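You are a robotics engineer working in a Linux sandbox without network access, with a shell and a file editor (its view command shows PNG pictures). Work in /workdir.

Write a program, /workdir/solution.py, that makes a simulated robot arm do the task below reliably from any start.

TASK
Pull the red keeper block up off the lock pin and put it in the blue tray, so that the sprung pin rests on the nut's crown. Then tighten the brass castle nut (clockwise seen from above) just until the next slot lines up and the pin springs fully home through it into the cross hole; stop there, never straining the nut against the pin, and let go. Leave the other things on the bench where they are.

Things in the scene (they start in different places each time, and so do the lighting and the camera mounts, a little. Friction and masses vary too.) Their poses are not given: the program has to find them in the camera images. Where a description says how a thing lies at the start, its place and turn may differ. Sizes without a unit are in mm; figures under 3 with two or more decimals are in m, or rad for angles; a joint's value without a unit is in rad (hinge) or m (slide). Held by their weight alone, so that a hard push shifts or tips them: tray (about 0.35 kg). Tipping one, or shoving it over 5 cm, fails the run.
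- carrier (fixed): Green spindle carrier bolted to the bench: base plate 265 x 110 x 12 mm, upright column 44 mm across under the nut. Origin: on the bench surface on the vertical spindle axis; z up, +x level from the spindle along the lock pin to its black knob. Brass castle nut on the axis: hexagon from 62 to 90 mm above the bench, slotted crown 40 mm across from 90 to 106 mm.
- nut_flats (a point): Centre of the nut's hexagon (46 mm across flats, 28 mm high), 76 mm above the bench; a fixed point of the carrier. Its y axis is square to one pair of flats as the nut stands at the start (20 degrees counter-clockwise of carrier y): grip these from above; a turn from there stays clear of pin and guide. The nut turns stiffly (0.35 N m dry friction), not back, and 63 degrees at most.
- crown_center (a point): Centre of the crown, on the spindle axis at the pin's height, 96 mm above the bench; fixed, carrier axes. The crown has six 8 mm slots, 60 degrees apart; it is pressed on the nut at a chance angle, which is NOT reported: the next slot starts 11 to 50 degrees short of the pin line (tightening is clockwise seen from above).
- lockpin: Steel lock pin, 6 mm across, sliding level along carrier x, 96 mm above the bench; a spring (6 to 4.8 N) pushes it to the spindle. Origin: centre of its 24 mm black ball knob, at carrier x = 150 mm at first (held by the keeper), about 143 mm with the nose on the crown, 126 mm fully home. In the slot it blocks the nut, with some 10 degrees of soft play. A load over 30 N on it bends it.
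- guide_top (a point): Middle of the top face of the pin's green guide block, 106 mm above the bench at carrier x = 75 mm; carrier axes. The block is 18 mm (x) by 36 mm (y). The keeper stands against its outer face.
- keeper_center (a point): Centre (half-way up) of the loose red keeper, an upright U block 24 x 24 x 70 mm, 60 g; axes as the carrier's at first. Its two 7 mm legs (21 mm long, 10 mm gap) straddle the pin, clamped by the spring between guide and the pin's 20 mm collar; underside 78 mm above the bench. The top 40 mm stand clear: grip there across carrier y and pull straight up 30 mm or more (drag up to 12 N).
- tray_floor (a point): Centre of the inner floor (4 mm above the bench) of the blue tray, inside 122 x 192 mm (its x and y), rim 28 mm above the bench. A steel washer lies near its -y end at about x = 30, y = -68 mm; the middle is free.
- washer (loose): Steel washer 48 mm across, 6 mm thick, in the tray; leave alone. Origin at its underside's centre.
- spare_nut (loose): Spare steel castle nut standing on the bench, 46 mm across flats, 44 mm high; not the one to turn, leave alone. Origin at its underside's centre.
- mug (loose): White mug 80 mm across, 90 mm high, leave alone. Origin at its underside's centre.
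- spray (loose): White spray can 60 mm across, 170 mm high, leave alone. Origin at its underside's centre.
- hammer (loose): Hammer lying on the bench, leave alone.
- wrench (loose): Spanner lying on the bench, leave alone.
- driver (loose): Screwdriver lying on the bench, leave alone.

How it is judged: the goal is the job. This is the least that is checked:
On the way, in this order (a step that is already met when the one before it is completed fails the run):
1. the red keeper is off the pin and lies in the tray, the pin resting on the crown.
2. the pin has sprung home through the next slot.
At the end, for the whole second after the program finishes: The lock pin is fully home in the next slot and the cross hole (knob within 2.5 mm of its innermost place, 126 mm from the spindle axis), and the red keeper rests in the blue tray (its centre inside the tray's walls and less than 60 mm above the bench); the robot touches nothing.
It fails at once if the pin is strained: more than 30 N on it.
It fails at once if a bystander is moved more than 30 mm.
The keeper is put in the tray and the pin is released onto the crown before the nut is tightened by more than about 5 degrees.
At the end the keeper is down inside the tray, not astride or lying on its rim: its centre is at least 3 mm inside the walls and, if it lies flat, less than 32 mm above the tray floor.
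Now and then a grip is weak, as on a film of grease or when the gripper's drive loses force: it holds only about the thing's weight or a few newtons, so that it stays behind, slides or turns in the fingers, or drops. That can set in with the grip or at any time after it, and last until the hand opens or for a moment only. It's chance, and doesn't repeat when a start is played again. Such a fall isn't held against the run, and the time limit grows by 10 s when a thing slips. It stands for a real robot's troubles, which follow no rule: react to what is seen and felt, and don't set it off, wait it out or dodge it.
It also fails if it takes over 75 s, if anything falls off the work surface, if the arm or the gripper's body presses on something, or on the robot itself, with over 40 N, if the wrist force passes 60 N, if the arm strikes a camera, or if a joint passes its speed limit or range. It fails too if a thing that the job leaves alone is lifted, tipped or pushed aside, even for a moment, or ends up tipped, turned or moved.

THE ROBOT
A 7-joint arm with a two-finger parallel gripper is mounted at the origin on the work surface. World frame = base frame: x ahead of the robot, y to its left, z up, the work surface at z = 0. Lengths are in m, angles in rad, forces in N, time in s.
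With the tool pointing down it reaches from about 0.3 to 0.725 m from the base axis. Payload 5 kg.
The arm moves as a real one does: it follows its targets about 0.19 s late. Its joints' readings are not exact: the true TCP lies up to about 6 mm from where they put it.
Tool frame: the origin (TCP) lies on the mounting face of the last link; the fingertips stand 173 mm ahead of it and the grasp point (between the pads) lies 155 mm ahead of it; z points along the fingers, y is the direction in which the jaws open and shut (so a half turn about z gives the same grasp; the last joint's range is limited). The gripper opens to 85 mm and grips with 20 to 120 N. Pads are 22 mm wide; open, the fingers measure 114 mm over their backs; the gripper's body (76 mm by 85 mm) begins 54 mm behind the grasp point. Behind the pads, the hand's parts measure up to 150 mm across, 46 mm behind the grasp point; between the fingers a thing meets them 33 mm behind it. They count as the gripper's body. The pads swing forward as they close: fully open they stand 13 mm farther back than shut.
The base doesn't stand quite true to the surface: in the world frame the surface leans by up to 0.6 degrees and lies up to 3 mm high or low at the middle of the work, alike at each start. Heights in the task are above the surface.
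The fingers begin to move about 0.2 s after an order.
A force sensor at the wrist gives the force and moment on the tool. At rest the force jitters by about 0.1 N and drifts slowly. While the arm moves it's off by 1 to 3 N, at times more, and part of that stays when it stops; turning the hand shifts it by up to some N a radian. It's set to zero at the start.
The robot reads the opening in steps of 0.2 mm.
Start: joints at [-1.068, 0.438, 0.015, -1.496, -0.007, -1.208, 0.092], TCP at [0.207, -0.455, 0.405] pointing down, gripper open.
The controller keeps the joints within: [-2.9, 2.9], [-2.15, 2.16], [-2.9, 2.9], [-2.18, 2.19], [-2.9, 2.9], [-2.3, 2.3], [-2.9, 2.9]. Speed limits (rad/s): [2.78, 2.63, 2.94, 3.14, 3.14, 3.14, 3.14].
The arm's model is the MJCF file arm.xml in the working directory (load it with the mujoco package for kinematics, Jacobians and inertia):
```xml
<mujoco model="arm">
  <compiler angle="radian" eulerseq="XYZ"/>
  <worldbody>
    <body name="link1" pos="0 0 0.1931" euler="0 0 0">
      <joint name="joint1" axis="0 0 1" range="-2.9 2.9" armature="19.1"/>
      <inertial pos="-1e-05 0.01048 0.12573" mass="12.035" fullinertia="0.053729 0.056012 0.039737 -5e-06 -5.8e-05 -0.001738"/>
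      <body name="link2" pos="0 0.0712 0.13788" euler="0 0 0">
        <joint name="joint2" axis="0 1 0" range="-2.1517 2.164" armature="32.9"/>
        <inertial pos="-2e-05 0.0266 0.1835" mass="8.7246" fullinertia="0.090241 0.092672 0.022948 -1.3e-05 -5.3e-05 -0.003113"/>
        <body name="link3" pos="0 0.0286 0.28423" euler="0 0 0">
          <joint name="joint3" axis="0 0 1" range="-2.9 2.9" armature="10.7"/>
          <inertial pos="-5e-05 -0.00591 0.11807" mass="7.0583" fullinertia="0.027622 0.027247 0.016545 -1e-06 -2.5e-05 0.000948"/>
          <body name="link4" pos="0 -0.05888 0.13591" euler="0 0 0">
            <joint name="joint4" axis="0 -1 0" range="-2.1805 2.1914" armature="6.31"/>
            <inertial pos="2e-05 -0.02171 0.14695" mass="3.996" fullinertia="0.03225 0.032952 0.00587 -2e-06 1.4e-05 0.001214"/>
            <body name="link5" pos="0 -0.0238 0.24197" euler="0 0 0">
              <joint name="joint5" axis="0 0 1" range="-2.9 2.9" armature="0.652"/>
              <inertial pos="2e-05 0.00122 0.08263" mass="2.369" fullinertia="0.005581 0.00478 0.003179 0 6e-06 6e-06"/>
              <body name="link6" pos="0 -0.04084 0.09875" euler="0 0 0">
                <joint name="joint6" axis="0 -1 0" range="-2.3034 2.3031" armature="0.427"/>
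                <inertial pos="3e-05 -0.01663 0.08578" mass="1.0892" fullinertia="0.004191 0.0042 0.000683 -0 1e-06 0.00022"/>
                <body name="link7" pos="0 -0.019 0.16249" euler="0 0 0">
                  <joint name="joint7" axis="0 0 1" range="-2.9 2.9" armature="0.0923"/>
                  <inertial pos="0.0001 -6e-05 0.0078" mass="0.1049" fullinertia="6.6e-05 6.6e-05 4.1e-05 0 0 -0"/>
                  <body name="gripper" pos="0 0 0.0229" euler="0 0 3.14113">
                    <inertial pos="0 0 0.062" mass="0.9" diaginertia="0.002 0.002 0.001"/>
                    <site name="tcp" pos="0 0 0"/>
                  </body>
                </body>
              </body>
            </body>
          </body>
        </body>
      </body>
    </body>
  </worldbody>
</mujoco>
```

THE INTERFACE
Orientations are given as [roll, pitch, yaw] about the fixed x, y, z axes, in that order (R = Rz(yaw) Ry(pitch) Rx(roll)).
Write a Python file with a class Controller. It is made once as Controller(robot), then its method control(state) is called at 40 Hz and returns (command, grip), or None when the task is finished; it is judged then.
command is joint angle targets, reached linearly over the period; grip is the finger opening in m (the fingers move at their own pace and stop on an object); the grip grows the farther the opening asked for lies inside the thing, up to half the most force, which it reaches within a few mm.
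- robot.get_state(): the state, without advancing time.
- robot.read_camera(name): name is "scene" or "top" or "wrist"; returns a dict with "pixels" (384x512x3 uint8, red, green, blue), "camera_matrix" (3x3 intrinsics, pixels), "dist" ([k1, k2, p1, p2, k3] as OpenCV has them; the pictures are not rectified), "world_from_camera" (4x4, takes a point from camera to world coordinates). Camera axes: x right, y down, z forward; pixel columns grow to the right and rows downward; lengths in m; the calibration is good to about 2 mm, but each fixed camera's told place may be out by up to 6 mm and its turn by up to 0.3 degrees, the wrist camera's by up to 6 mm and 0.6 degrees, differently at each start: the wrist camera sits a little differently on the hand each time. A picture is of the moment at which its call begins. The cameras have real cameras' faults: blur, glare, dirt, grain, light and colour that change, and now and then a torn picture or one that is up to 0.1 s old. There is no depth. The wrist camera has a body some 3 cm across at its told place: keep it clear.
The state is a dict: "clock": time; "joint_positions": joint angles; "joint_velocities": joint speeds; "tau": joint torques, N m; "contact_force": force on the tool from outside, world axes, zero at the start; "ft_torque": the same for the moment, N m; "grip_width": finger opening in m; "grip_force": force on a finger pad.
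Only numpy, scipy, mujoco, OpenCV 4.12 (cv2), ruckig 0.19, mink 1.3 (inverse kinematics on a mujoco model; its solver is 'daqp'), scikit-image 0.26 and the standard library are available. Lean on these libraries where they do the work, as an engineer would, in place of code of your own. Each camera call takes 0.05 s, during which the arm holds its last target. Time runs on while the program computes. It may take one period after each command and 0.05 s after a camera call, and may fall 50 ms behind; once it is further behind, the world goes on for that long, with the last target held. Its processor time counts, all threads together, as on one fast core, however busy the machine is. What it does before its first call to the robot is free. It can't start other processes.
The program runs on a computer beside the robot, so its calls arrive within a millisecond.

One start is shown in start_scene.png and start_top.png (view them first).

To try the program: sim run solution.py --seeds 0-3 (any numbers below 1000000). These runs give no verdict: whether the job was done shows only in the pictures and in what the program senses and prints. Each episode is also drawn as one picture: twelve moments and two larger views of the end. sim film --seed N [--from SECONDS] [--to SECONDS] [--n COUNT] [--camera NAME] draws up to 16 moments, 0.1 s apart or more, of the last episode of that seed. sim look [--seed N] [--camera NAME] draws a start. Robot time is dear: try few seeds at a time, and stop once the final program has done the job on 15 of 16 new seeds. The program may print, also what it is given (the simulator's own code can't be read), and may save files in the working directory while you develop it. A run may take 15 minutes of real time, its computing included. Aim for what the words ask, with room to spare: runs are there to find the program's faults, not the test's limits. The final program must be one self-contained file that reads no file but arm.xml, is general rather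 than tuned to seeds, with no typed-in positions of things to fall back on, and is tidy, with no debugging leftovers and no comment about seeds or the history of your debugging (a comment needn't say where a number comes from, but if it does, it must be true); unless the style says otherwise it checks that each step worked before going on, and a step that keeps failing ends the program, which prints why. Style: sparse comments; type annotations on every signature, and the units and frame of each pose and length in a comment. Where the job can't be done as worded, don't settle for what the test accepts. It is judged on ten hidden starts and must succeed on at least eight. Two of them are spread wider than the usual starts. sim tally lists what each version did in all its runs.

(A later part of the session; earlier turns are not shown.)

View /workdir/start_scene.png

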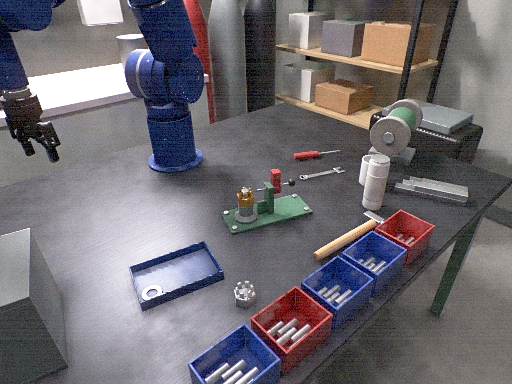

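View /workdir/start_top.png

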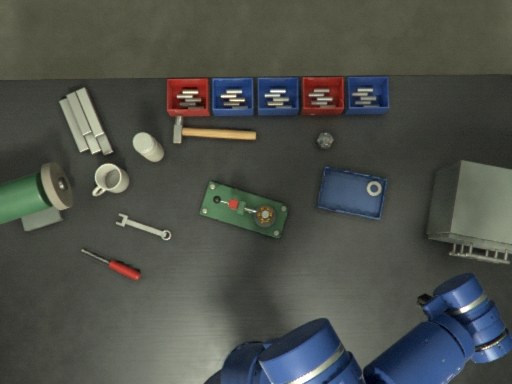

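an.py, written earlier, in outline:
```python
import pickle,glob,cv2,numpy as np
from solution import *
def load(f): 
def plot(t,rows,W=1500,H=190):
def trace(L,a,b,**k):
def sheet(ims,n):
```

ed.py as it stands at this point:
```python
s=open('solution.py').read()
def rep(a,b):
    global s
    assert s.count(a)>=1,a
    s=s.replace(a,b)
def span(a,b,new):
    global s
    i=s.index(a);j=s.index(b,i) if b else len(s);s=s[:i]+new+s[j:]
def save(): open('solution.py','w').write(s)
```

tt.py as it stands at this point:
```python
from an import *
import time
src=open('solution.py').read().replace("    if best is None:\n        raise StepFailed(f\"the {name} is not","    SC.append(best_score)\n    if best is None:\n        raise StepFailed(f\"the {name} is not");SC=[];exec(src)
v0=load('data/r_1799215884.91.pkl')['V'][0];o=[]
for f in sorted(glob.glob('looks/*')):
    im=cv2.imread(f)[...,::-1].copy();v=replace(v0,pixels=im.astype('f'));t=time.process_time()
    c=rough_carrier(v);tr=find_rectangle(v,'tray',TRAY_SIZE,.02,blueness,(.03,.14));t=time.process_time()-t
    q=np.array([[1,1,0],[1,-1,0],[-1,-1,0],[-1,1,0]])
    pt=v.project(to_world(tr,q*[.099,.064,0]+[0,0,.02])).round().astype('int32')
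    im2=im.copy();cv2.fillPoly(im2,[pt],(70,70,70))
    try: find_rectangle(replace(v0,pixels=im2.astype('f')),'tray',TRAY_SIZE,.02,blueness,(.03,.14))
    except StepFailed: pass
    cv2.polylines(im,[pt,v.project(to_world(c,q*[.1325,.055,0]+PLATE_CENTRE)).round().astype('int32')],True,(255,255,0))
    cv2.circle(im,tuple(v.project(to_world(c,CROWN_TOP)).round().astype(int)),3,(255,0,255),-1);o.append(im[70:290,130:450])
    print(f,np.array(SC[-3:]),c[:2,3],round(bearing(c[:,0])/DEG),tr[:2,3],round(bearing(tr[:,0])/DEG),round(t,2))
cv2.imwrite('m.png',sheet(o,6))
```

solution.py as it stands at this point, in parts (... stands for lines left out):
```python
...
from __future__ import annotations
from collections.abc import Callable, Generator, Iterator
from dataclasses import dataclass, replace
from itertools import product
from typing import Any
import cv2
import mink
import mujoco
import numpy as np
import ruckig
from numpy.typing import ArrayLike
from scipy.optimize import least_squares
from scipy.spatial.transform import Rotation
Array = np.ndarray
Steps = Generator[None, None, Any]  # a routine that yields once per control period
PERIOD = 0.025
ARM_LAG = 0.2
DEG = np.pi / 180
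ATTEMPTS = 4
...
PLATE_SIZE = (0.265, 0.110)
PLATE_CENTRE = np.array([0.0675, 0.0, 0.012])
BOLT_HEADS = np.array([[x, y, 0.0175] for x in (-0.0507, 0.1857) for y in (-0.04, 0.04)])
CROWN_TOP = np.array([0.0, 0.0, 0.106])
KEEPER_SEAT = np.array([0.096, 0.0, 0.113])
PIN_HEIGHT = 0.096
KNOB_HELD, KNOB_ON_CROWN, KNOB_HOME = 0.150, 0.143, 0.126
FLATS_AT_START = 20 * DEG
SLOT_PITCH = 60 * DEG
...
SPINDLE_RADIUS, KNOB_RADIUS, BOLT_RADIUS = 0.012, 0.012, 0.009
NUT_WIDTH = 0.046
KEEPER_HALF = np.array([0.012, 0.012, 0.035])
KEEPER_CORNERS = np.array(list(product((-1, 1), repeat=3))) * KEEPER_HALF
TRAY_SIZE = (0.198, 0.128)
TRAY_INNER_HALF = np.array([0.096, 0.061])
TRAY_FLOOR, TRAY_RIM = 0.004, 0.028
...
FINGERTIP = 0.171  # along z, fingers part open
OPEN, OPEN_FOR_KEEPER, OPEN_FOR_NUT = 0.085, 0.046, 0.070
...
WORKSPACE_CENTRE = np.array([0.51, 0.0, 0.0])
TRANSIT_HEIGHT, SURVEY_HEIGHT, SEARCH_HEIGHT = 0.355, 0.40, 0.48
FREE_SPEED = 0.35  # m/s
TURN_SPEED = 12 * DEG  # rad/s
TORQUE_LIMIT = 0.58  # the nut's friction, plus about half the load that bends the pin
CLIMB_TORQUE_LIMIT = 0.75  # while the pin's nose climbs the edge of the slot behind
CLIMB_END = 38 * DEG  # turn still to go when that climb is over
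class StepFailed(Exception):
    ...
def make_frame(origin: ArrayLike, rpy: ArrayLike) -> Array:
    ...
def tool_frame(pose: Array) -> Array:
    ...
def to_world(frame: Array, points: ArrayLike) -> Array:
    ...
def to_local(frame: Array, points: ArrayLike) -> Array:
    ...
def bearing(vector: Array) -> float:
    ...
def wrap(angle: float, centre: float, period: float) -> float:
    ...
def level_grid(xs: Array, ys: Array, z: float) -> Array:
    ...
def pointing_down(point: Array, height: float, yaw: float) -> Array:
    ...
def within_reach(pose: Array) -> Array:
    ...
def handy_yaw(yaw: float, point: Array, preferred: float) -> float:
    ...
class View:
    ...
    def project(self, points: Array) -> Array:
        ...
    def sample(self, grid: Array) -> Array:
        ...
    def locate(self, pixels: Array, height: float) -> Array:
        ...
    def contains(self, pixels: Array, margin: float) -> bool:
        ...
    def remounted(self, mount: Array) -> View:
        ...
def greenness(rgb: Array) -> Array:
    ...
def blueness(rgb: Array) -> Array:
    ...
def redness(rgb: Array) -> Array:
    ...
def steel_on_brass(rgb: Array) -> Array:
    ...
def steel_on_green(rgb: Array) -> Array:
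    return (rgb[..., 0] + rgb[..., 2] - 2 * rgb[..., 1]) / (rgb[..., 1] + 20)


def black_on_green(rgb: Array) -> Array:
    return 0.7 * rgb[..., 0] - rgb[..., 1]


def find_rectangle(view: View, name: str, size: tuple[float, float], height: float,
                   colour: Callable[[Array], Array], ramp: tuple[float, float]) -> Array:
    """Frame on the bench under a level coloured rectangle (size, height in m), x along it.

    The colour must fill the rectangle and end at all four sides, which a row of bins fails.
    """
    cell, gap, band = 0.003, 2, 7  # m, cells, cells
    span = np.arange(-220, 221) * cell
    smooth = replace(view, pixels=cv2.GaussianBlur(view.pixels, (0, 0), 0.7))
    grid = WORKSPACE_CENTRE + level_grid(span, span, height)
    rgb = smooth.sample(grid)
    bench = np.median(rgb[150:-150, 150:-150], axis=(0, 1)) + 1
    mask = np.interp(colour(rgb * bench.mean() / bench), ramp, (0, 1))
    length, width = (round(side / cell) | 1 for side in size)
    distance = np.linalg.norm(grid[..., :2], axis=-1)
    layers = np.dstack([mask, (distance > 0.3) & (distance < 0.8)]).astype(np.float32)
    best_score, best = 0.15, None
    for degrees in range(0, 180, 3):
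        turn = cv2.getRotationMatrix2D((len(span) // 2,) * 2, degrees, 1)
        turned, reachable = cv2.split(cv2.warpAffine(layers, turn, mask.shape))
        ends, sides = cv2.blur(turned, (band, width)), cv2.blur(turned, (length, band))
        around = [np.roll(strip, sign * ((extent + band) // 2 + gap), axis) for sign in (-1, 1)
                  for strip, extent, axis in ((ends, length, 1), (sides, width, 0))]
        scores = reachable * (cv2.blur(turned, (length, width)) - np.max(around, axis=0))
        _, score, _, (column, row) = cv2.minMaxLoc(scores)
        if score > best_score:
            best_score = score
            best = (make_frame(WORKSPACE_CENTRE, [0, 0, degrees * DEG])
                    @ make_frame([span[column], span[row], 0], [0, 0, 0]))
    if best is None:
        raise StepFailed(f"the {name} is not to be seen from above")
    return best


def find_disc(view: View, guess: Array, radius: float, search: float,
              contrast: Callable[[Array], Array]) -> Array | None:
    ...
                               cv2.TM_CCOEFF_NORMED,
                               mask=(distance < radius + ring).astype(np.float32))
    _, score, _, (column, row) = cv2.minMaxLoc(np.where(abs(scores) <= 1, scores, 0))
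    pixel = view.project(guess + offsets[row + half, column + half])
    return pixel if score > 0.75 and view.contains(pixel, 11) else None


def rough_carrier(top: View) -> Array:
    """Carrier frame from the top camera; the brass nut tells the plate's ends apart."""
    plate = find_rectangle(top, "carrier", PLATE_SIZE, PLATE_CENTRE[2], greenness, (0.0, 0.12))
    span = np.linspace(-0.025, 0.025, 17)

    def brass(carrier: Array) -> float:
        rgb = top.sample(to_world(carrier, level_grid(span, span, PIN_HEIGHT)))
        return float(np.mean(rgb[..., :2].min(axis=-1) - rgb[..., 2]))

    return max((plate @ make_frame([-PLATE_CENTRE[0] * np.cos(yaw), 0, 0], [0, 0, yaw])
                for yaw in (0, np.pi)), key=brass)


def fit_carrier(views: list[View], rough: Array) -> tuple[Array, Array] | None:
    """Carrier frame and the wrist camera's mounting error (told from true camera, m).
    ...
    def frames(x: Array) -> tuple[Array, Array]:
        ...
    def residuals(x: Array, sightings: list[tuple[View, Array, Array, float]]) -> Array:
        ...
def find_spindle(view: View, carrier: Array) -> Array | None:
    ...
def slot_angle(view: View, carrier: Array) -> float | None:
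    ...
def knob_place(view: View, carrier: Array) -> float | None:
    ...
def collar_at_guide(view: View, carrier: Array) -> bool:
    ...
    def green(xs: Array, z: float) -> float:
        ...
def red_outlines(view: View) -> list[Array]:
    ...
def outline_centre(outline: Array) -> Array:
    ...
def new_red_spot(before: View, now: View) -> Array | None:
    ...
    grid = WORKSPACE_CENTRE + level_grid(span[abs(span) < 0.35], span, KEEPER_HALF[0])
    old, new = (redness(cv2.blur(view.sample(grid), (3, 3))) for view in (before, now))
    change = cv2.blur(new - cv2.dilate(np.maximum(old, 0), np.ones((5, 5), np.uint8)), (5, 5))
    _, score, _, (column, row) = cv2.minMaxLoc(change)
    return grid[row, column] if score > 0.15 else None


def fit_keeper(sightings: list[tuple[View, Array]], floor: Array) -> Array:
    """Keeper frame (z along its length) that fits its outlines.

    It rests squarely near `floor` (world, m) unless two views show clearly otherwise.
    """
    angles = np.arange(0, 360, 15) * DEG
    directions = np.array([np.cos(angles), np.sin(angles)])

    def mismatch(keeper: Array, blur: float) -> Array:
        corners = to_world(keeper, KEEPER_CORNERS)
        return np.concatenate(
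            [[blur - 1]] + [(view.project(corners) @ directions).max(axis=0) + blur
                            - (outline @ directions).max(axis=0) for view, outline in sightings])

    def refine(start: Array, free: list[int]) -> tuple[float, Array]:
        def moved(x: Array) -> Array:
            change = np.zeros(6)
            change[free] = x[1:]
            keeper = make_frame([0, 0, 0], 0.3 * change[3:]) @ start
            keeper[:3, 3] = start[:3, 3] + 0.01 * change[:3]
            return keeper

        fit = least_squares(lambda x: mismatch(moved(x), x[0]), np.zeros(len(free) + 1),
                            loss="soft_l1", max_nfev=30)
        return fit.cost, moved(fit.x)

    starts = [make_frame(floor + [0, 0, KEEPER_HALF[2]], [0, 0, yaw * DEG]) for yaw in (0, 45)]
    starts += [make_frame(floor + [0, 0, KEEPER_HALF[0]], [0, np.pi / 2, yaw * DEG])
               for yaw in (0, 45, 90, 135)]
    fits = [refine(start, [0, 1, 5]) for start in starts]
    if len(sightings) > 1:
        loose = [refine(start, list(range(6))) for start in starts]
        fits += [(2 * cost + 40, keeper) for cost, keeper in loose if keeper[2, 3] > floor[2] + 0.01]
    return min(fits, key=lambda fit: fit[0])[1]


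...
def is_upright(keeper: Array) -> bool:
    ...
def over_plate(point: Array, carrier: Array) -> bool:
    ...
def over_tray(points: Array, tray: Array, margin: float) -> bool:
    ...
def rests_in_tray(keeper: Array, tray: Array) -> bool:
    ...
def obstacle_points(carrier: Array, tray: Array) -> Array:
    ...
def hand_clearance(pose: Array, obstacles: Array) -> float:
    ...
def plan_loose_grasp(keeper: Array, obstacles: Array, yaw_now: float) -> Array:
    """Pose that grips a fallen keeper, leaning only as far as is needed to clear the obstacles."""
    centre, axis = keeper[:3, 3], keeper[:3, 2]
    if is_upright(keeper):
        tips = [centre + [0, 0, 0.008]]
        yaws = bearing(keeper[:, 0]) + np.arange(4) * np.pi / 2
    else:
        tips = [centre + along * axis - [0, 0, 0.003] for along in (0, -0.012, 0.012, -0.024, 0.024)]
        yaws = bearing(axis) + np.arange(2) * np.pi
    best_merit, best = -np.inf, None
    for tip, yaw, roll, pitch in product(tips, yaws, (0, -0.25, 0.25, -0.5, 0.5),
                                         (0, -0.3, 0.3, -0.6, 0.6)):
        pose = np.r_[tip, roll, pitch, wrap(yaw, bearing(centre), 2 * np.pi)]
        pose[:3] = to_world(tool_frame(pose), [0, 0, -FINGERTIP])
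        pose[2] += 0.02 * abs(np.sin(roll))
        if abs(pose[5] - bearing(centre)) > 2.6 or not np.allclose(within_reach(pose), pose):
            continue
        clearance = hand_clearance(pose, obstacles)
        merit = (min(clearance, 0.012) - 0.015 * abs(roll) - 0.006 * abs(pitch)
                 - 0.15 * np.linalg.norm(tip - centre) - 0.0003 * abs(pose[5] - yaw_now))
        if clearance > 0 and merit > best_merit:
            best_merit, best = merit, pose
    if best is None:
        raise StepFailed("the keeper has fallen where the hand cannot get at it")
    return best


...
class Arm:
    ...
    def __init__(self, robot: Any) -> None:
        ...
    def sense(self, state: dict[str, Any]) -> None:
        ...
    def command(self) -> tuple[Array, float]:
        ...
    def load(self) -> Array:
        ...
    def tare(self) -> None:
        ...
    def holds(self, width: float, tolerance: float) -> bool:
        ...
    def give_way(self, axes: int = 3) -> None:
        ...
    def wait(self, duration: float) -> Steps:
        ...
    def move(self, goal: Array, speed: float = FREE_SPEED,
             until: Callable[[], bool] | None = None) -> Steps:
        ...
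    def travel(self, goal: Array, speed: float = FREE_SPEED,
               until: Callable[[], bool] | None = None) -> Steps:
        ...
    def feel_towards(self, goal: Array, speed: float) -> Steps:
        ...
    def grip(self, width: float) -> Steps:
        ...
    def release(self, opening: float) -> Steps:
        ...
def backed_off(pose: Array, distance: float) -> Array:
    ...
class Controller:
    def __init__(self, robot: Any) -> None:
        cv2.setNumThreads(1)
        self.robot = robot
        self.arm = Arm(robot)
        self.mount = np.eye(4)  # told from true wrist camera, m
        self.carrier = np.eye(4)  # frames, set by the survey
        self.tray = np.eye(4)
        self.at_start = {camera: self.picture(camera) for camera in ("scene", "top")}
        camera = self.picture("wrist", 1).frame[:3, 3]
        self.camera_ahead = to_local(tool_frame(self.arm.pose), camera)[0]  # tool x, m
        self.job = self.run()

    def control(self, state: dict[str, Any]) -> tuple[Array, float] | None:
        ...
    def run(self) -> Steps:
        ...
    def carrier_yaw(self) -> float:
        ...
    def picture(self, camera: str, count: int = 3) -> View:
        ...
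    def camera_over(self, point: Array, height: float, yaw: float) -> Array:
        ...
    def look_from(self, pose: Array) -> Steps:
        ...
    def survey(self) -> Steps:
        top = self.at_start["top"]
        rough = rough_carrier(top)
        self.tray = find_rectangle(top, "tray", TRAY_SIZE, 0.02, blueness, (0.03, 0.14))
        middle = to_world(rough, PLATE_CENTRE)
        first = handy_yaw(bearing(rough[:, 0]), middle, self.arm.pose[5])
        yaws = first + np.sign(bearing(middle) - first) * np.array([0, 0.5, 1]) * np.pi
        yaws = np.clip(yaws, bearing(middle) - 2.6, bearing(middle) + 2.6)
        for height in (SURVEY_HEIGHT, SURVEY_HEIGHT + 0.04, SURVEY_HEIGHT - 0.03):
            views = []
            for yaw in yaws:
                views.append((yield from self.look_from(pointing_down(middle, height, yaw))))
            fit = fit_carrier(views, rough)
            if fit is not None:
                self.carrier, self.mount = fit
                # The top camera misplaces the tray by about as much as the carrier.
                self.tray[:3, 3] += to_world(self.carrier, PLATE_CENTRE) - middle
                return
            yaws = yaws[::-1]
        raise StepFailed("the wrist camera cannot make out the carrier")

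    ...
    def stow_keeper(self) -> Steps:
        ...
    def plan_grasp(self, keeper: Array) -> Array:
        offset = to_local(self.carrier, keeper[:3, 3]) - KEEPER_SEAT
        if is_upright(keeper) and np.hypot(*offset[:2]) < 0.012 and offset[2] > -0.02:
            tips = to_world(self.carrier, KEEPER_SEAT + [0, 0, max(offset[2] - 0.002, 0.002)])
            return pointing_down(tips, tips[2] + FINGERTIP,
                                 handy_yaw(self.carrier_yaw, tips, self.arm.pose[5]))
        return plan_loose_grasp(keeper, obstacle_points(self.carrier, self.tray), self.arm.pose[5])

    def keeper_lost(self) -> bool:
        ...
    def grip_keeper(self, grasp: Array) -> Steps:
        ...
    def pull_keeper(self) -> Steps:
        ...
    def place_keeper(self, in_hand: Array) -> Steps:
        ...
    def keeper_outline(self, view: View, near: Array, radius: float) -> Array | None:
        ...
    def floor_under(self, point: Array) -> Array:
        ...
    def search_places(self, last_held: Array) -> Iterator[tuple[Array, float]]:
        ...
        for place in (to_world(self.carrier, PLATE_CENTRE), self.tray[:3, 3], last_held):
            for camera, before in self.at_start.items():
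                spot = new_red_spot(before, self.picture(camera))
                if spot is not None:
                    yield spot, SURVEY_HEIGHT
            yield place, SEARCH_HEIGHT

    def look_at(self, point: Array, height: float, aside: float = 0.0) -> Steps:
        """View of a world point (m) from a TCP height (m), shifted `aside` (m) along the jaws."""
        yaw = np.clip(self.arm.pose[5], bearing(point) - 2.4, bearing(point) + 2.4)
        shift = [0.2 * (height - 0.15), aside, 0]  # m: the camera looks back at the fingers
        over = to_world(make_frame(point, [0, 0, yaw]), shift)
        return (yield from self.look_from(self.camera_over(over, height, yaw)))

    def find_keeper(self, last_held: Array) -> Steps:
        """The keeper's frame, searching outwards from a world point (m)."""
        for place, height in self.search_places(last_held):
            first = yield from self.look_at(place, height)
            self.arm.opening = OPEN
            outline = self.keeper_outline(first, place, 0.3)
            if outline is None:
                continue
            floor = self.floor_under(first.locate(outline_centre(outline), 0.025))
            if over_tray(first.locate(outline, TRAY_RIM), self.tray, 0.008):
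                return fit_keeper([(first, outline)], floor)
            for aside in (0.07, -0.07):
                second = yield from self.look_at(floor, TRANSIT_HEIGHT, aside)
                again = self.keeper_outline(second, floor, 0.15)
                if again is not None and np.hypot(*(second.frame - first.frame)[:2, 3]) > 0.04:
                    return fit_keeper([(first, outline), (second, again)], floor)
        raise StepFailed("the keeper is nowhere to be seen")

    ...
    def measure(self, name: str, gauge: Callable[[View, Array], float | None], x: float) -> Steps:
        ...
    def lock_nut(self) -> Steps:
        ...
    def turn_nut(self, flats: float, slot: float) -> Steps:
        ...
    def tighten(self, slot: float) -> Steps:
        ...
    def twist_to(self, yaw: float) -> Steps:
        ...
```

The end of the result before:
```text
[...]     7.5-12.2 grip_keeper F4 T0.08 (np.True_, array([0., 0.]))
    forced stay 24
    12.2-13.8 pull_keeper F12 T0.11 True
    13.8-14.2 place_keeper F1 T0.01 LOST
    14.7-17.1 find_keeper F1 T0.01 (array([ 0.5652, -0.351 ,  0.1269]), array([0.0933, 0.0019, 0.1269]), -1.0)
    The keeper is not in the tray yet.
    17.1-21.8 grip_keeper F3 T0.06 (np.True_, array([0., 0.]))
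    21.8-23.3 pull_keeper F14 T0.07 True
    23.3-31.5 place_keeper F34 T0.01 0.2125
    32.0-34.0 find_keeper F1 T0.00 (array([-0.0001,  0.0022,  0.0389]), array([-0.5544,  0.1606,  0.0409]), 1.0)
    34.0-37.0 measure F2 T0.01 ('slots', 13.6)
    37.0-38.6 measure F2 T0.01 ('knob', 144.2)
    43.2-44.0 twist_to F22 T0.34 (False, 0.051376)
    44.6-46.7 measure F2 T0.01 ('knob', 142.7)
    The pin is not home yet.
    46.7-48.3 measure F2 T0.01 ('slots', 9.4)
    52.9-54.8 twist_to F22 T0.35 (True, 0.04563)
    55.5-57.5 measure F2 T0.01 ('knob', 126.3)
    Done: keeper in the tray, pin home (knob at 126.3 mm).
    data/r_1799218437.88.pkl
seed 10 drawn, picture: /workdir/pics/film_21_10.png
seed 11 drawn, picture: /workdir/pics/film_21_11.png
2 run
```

```bash
cd /workdir; python -c "
from an import *
L=load('data/r_1799218437.88.pkl');M=load('data/r_1799218237.42.pkl');N=load('data/r_1799218315.84.pkl')
print([(round(p[0],1),p[1]) for p in N['pics']])
cv2.imwrite('m.png',sheet([p[3] for p in L['pics'][:2]+M['pics'][-2:]+N['pics'][6:18]],4))
A=M['st'];B=A[(A[:,0]>23.2)&(A[:,0]<25.2)][::3];F=fk(B[:,16:]);print(np.c_[B[:,0],B[:,1:4]*1e3,F[:,:3]*1e3,B[:,7:10],B[:,13]*1e3,B[:,14]])
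A=load('data/r_1799218254.05.pkl')['st'];B=A[(A[:,0]>35.1)&(A[:,0]<35.5)];F=fk(B[:,16:]);print(np.c_[B[:,0],B[:,3]*1e3,F[:,2]*1e3,B[:,7:10],B[:,14]])
"; sim film --seed 7 --from 23 --to 25 --n 4 --camera wrist
```

View /workdir/m.png

```text
[(0.0, 'scene'), (0.0, 'top'), (0.0, 'wrist'), (3.8, 'wrist'), (6.0, 'wrist'), (8.2, 'wrist'), (17.0, 'wrist'), (17.0, 'scene'), (18.9, 'wrist'), (20.2, 'wrist'), (21.5, 'wrist'), (21.5, 'top'), (22.9, 'wrist'), (24.2, 'wrist'), (25.6, 'wrist'), (27.2, 'wrist'), (27.2, 'scene'), (28.9, 'wrist'), (30.1, 'wrist'), (37.6, 'wrist'), (38.9, 'wrist'), (59.4, 'wrist'), (61.8, 'wrist'), (63.4, 'wrist'), (71.1, 'wrist'), (73.9, 'wrist')]
[[ 23.22 719.67   2.2  212.71 719.97   2.51 246.94   0.21   0.83   0.59  45.97   0.  ]
 [ 23.29 719.67   2.2  205.98 719.67   2.5  233.35  -0.28  -0.14   0.01  45.97   0.  ]
 [ 23.37 719.67   2.2  203.31 719.34   2.48 221.05  -0.11   0.2   -0.3   45.97   0.  ]
 [ 23.44 719.67   2.2  202.89 719.1    2.46 211.66  -0.02   0.07  -0.6   45.97   0.  ]
 [ 23.52 719.67   2.2  202.89 719.1    2.46 206.12   0.04   0.05  -0.8   45.97   0.  ]
 [ 23.59 719.67   2.2  202.89 719.34   2.47 204.     0.01   0.14  -0.16  45.97   0.  ]
 [ 23.67 719.67   2.2  202.89 719.67   2.5  203.73   0.27  -0.15   0.16  45.97   0.  ]
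 [ 23.74 719.67   2.2  202.89 719.82   2.5  203.62   0.     0.     0.    45.97   0.  ]
 [ 23.82 719.67   2.2  201.99 719.81   2.5  203.48  -0.09   0.09  -0.04  45.97   0.  ]
 [ 23.89 719.67   2.2  201.09 719.82   2.5  203.35   0.01  -0.01  -0.03  45.97   0.  ]
 [ 23.97 719.67   2.2  200.19 719.88   2.5  203.21  -0.07   0.05  -0.16  45.97   0.  ]
 [ 24.04 719.67   2.2  199.29 719.95   2.51 202.9   -0.3   -0.08  -0.12  45.97   0.  ]
 [ 24.12 719.67   2.2  198.39 719.89   2.51 201.79  -0.12  -0.16   0.21  45.97   0.  ]
 [ 24.19 719.67   2.2  197.49 719.75   2.5  200.3    0.07  -0.14   0.35  45.97   0.  ]
 [ 24.27 719.67   2.2  196.59 719.64   2.49 198.94  -0.24   0.18   0.48  45.97   0.  ]
 [ 24.34 719.67   2.2  201.39 719.7    2.48 198.03  -0.64   0.16   5.2   45.97   3.46]
 [ 24.42 719.67   2.2  201.39 719.77   2.48 197.75  -1.39   0.12   9.53  45.97   4.93]
 [ 24.49 719.67   2.2  201.39 719.77   2.48 197.76  -1.62  -0.01  10.05  45.97   4.97]
 [ 24.57 719.67   2.2  201.39 719.77   2.48 197.75  -1.5   -0.03  10.08  45.97   4.98]
 [ 24.64 719.67   2.2  201.39 719.77   2.48 197.76  -1.51   0.03  10.1   45.97   4.97]
 [ 24.72 719.67   2.2  201.39 719.77   2.49 197.75  -1.52  -0.05  10.18  45.97   4.97]
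 [ 24.79 719.67   2.2  201.39 719.77   2.49 197.75  -1.48   0.01  10.09  45.97   4.97]
 [ 24.87 719.67   2.2  201.39 719.77   2.48 197.75  -1.46  -0.01  10.08  45.97   4.96]
 [ 24.94 719.67   2.2  201.39 719.77   2.48 197.75  -1.39   0.05  10.05  45.97   4.97]
 [ 25.02 719.67   2.2  201.39 719.77   2.48 197.75  -1.48  -0.06  10.24  45.97   4.97]
 [ 25.09 719.67   2.2  201.39 719.77   2.48 197.75  -1.52  -0.12  10.11  45.97   4.97]
 [ 25.17 719.67   2.2  201.39 719.77   2.48 197.75  -1.6   -0.03  10.19  45.97   4.97]]
[[ 35.12 184.82 186.72   0.26   0.01   0.17  58.69]
 [ 35.14 184.57 186.46   0.22  -0.07   0.04  58.69]
 [ 35.17 184.32 186.21   0.17   0.09   0.08  58.69]
 [ 35.19 184.07 185.96   0.02   0.02   0.13  58.69]
 [ 35.22 189.07 185.72  -0.02   0.61   4.16  59.78]
 [ 35.24 189.07 185.62  -1.21   3.    20.38  63.4 ]
 [ 35.27 189.07 185.59  -1.62   5.27  35.88  65.24]
 [ 35.29 189.07 185.59  -1.84   6.4   43.3   65.22]
 [ 35.32 189.07 185.59  -1.94   6.85  47.    65.21]
 [ 35.34 189.07 185.58  -2.14   7.11  48.96  65.22]
 [ 35.37 189.07 185.59  -2.09   7.26  49.92  65.22]
 [ 35.39 189.07 185.58  -2.15   7.29  50.39  65.22]
 [ 35.42 189.07 185.59  -2.13   7.36  50.67  65.22]
 [ 35.44 189.07 185.59  -2.04   7.34  50.77  65.22]
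 [ 35.47 189.07 185.59  -2.14   7.4   50.82  65.22]
 [ 35.49 189.07 185.58  -2.16   7.38  50.83  65.22]]
picture: /workdir/pics/part_1_7.png
```

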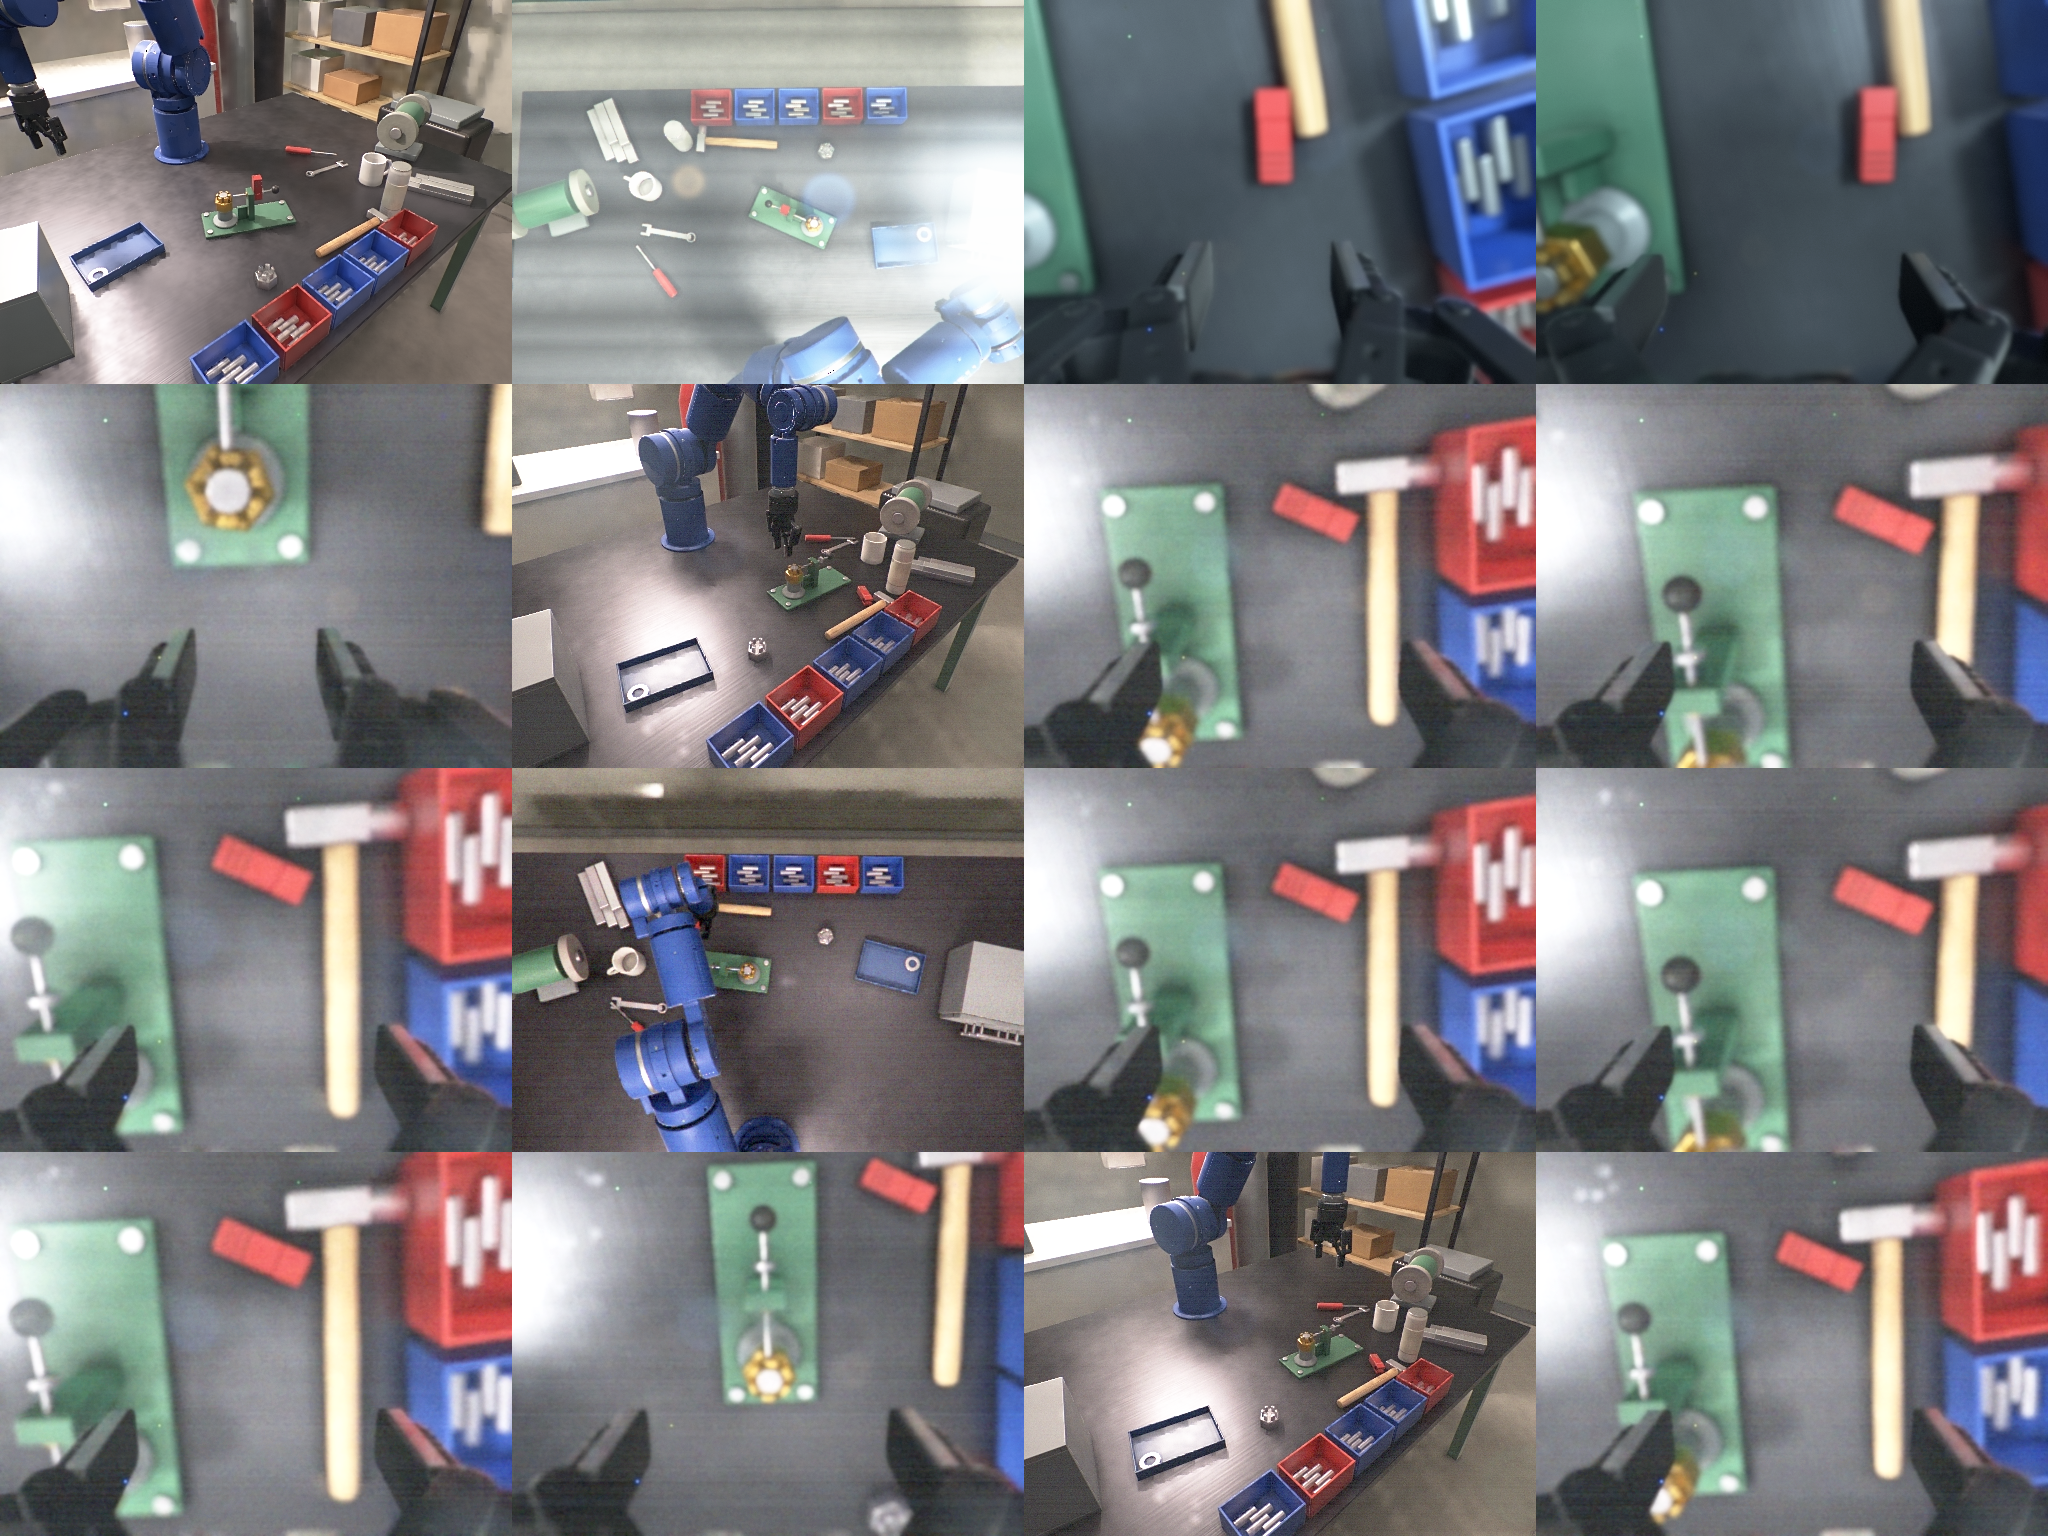

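```bash
cd /workdir; python -c "
from an import *
for f in sorted(glob.glob('data/r_*'))[-9:]:
  L=load(f);A=L['st'];i=np.argmax(A[:,14]>12);j=np.argmax(A[:,14]>24);k=np.argmax(A[:,14]>55)+20;print(f,np.r_[A[i-8,15],A[i,13],A[j-8,15],A[j,13],A[k,13]]*1e3,A[k,14].round())
"
python - <<'E'
from ed import *
span('def find_rectangle','    length, width = (round','''def find_rectangle(views: list[View], name: str, size: tuple[float, float], height: float,
                   colour: Callable[[Array], Array], ramp: tuple[float, float]) -> Array:
    """Frame on the bench under a level coloured rectangle (size, height in m), x along it.

    The colour must fill the rectangle and end at all four sides. The views are pooled, as glare
    can wash out any one of them.
    """
    cell, gap, band = 0.004, 2, 5  # m, cells, cells
    span = np.arange(-165, 166) * cell
    grid = WORKSPACE_CENTRE + level_grid(span, span, height)
    mask = np.zeros(grid.shape[:2])
    for view in views:
        rgb = replace(view, pixels=cv2.GaussianBlur(view.pixels, (0, 0), 0.7)).sample(grid)
        bench = np.median(rgb[110:-110, 110:-110], axis=(0, 1)) + 1
        mask += np.interp(colour(rgb * bench.mean() / bench), ramp, (0, 1)) / len(views)
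''')
rep("best_score, best = 0.15, None","best_score, best = 0.12, None")
span('def rough_carrier','    return max((plate','''def without_arm(view: View, links: Array) -> View:
    """The view with the blue arm painted out; `links` are world points (m) along it."""
    pixels, radius = view.pixels.copy(), 0.1  # m
    bench = np.median(pixels[::8, ::8], axis=(0, 1)).tolist()
    for point in np.linspace(links[:-1], links[1:], 6).reshape(-1, 3):
        size = view.matrix[0, 0] * radius / to_local(view.frame, point)[2]
        cv2.circle(pixels, view.project(point).astype(int).tolist(), int(size), bench, cv2.FILLED)
    return replace(view, pixels=pixels)


def rough_carrier(views: list[View]) -> Array:
    """Carrier frame from the fixed cameras; the brass nut tells the plate's ends apart."""
    plate = find_rectangle(views, "carrier", PLATE_SIZE, PLATE_CENTRE[2], greenness, (0.0, 0.12))
    span = np.linspace(-0.025, 0.025, 17)

    def brass(carrier: Array) -> float:
        nut = to_world(carrier, level_grid(span, span, 0.085))
        rgb = np.array([view.sample(nut) for view in views])
        return float(np.mean(rgb[..., :2].min(axis=-1) - rgb[..., 2]))

''')
rep('''        top = self.at_start["top"]
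        rough = rough_carrier(top)
        self.tray = find_rectangle(top, "tray", TRAY_SIZE, 0.02,''','''        fixed = [without_arm(view, self.arm.joints.data.xpos) for view in self.at_start.values()]
        rough = rough_carrier(fixed)
        self.tray = find_rectangle(fixed, "tray", TRAY_SIZE, TRAY_RIM / 2,''')
rep('''                # The top camera misplaces the tray by about as much as the carrier.
                self.tray[:3, 3] += to_world(self.carrier, PLATE_CENTRE) - middle
''','''                self.tray[2, 3] = self.carrier[2, 3]
''')
rep('def fit_keeper','''def shows_tray(view: View, tray: Array) -> bool:
    """Whether the view is bluer where the tray should be than in its surroundings."""
    grid = level_grid(np.linspace(-0.16, 0.16, 81), np.linspace(-0.12, 0.12, 61), TRAY_RIM / 2)
    inside = np.all(abs(grid[..., :2]) < np.array(TRAY_SIZE) / 2, axis=-1)
    blue = blueness(cv2.blur(view.sample(to_world(tray, grid)), (3, 3)))
    return bool(np.percentile(blue[inside], 80) > np.median(blue[~inside]) + 0.05)


def clutter_points(view: View, outline: Array, floor: Array) -> Array:
    """World points (m) on bright things around the keeper, which lies near `floor` (world, m)."""
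    span = np.linspace(-0.12, 0.12, 81)
    grid = floor + level_grid(span, span, 0.015)
    brightness = cv2.blur(view.sample(grid).max(axis=-1), (2, 2))
    bright = cv2.morphologyEx(brightness, cv2.MORPH_TOPHAT, np.ones((19, 19), np.uint8))
    points = grid[(bright > 15 + 0.3 * brightness) & (np.linalg.norm(grid - floor, axis=-1) < 0.08)]
    return np.reshape([point for point in points if cv2.pointPolygonTest(
        outline, view.project(point).tolist(), measureDist=True) < -3], (-1, 3))


def fit_keeper''')
rep('''        self.tray = np.eye(4)
''','''        self.tray = np.eye(4)
        self.clutter = np.empty((0, 3))  # world points, m, on things beside a fallen keeper
''')
rep('''        return plan_loose_grasp(keeper, obstacle_points(self.carrier, self.tray), self.arm.pose[5])''',
'''        loose = [point for point in self.clutter
                 if not over_plate(point, self.carrier) and not over_tray(point, self.tray, -0.01)]
        obstacles = np.vstack([obstacle_points(self.carrier, self.tray), *loose])
        return plan_loose_grasp(keeper, obstacles, self.arm.pose[5])''')
span('    def look_at','    def find_keeper','''    def look_at(self, point: Array, height: float) -> Steps:
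        """View of a world point (m) with the TCP at a world height (m)."""
        yaw = np.clip(self.arm.pose[5], bearing(point) - 2.4, bearing(point) + 2.4)
        beyond = [0.2 * (height - 0.15), 0, 0]  # m: the camera looks back at the fingers
        over = to_world(make_frame(point, [0, 0, yaw]), beyond)
        return (yield from self.look_from(self.camera_over(over, height, yaw)))

''')
span('            if over_tray(first.locate','        raise StepFailed("the keeper is nowhere','''            if over_tray(floor, self.tray, 0.0) and not shows_tray(first, self.tray):
                raise StepFailed("the tray is not where the fixed cameras showed it")
            if over_tray(first.locate(outline, TRAY_RIM), self.tray, 0.008):
                return fit_keeper([(first, outline)], floor)
            self.clutter = clutter_points(first, outline, floor)
            # A step around the base, for a second view, stays within reach.
            heading = wrap(bearing(floor) + np.pi / 2, self.arm.pose[5], np.pi)
            for step in (0.07, -0.07):
                aside = to_world(make_frame(floor, [0, 0, heading]), [step, 0, 0])
                second = yield from self.look_at(aside, TRANSIT_HEIGHT)
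                again = self.keeper_outline(second, floor, 0.15)
                if again is not None and np.hypot(*(second.frame - first.frame)[:2, 3]) > 0.04:
                    return fit_keeper([(first, outline), (second, again)], floor)
''')
save()
E
for f in looks/*.png; do s=$(basename $f .png); mkdir -p looks_s; g=$(sim look --seed $((10#$s)) --camera scene | cut -d' ' -f2); cp $g looks_s/$s.png; break; done
cat > tt2.py <<'E'
from an import *
import time,sys
SC=[];exec(open('solution.py').read().replace("    if best is None:\n        raise StepFailed(f\"the {name} is not","    SC.append(best_score)\n    if best is None:\n        raise StepFailed(f\"the {name} is not"))
import an
fk([[-1.068, 0.438, 0.015, -1.496, -0.007, -1.208, 0.092]]);links=an._d.xpos.copy();o=[];S=[]
for f in sorted(glob.glob('data/v_*')):
    d=pickle.load(open(f,'rb'));S.append(([View(d[c]['pixels'].astype('f'),*(np.array(d[c][k],float) for k in ('camera_matrix','dist','world_from_camera'))) for c in ('scene','top')],None))
for f in sorted(glob.glob('data/r_*')):
    L=load(f)
    if L['pics'][0][1]=='scene':S.append((L['V'][:2],L))
    e=[e for e in L['ev'] if e[0]=='measure']
    if e:
        v=[v for p,v in zip(L['pics'],L['V']) if p[0]<=e[0][1]][-1];print(f,shows_tray(v,L['tray']))
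for V,L in S:
    V=[without_arm(v,links) for v in V];c=rough_carrier(V);tr=find_rectangle(V,'tray',TRAY_SIZE,.014,blueness,(.03,.14))
    q=np.array([[1,1,0],[1,-1,0],[-1,-1,0],[-1,1,0]]);W=[]
    for v in V:
        im=v.pixels.astype('uint8');w=v.pixels.copy();cv2.fillPoly(w,[v.project(to_world(tr,q*[.12,.085,0]+[0,0,.014])).astype('int32')],np.median(w,axis=(0,1)).tolist());W.append(replace(v,pixels=w))
        cv2.polylines(im,[v.project(x).round().astype('int32') for x in (to_world(tr,q*[.099,.064,0]+[0,0,.028]),to_world(c,q*[.1325,.055,0]+PLATE_CENTRE))],True,(255,0,255));o.append(im)
    try: find_rectangle(W,'tray',TRAY_SIZE,.014,blueness,(.03,.14))
    except StepFailed: pass
    print(np.array(SC[-3:]),tr[:2,3],L and (c-L['carrier'])[:2,3]*1e3)
cv2.imwrite('m.png',sheet(o[:16],4))
E
python tt2.py
```

View /workdir/m.png

```text
data/r_1799217559.97.pkl [23.6  24.   23.1  23.83 23.32] 59.0
data/r_1799217681.09.pkl [23.52 23.83 23.1  23.66 23.32] 59.0
data/r_1799217709.39.pkl [23.52 23.83 23.1  23.66 23.32] 59.0
data/r_1799217812.11.pkl [23.52 23.83 23.1  23.66 23.15] 64.0
data/r_1799218237.42.pkl [23.52 23.83 23.1  23.66 23.32] 59.0
data/r_1799218254.05.pkl [23.52 23.83 23.1  23.66 23.32] 60.0
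data/r_1799218315.84.pkl [23.52 23.83 23.1  23.66 23.32] 60.0
data/r_1799218437.88.pkl [23.52 23.83 23.1  23.66 27.88] 0.0
data/r_1799218439.38.pkl [23.52 23.83 23.1  23.66 23.32] 60.0
data/r_1799215851.63.pkl True
data/r_1799215884.91.pkl True
data/r_1799216886.17.pkl True
data/r_1799216900.57.pkl True
data/r_1799217417.55.pkl True
data/r_1799217462.60.pkl True
data/r_1799217559.97.pkl True
data/r_1799217709.39.pkl True
data/r_1799217812.11.pkl True
data/r_1799218254.05.pkl True
data/r_1799218315.84.pkl True
data/r_1799218437.88.pkl False
data/r_1799218439.38.pkl True
[0.65 0.6  0.19] [ 0.53 -0.41] None
[0.69 0.55 0.2 ] [ 0.62 -0.34] None
[0.49 0.77 0.12] [ 0.48 -0.33] None
[0.67 0.64 0.12] [ 0.6  -0.34] [-6.45 -5.73]
[0.58 0.52 0.13] [ 0.42 -0.24] [  5.69 -18.  ]
[0.67 0.52 0.12] [ 0.58 -0.39] [-2.88 -6.82]
[0.6  0.39 0.14] [ 0.41 -0.41] [-7.24 -6.97]
[0.47 0.74 0.12] [ 0.55 -0.37] [-4.07 -0.28]
```

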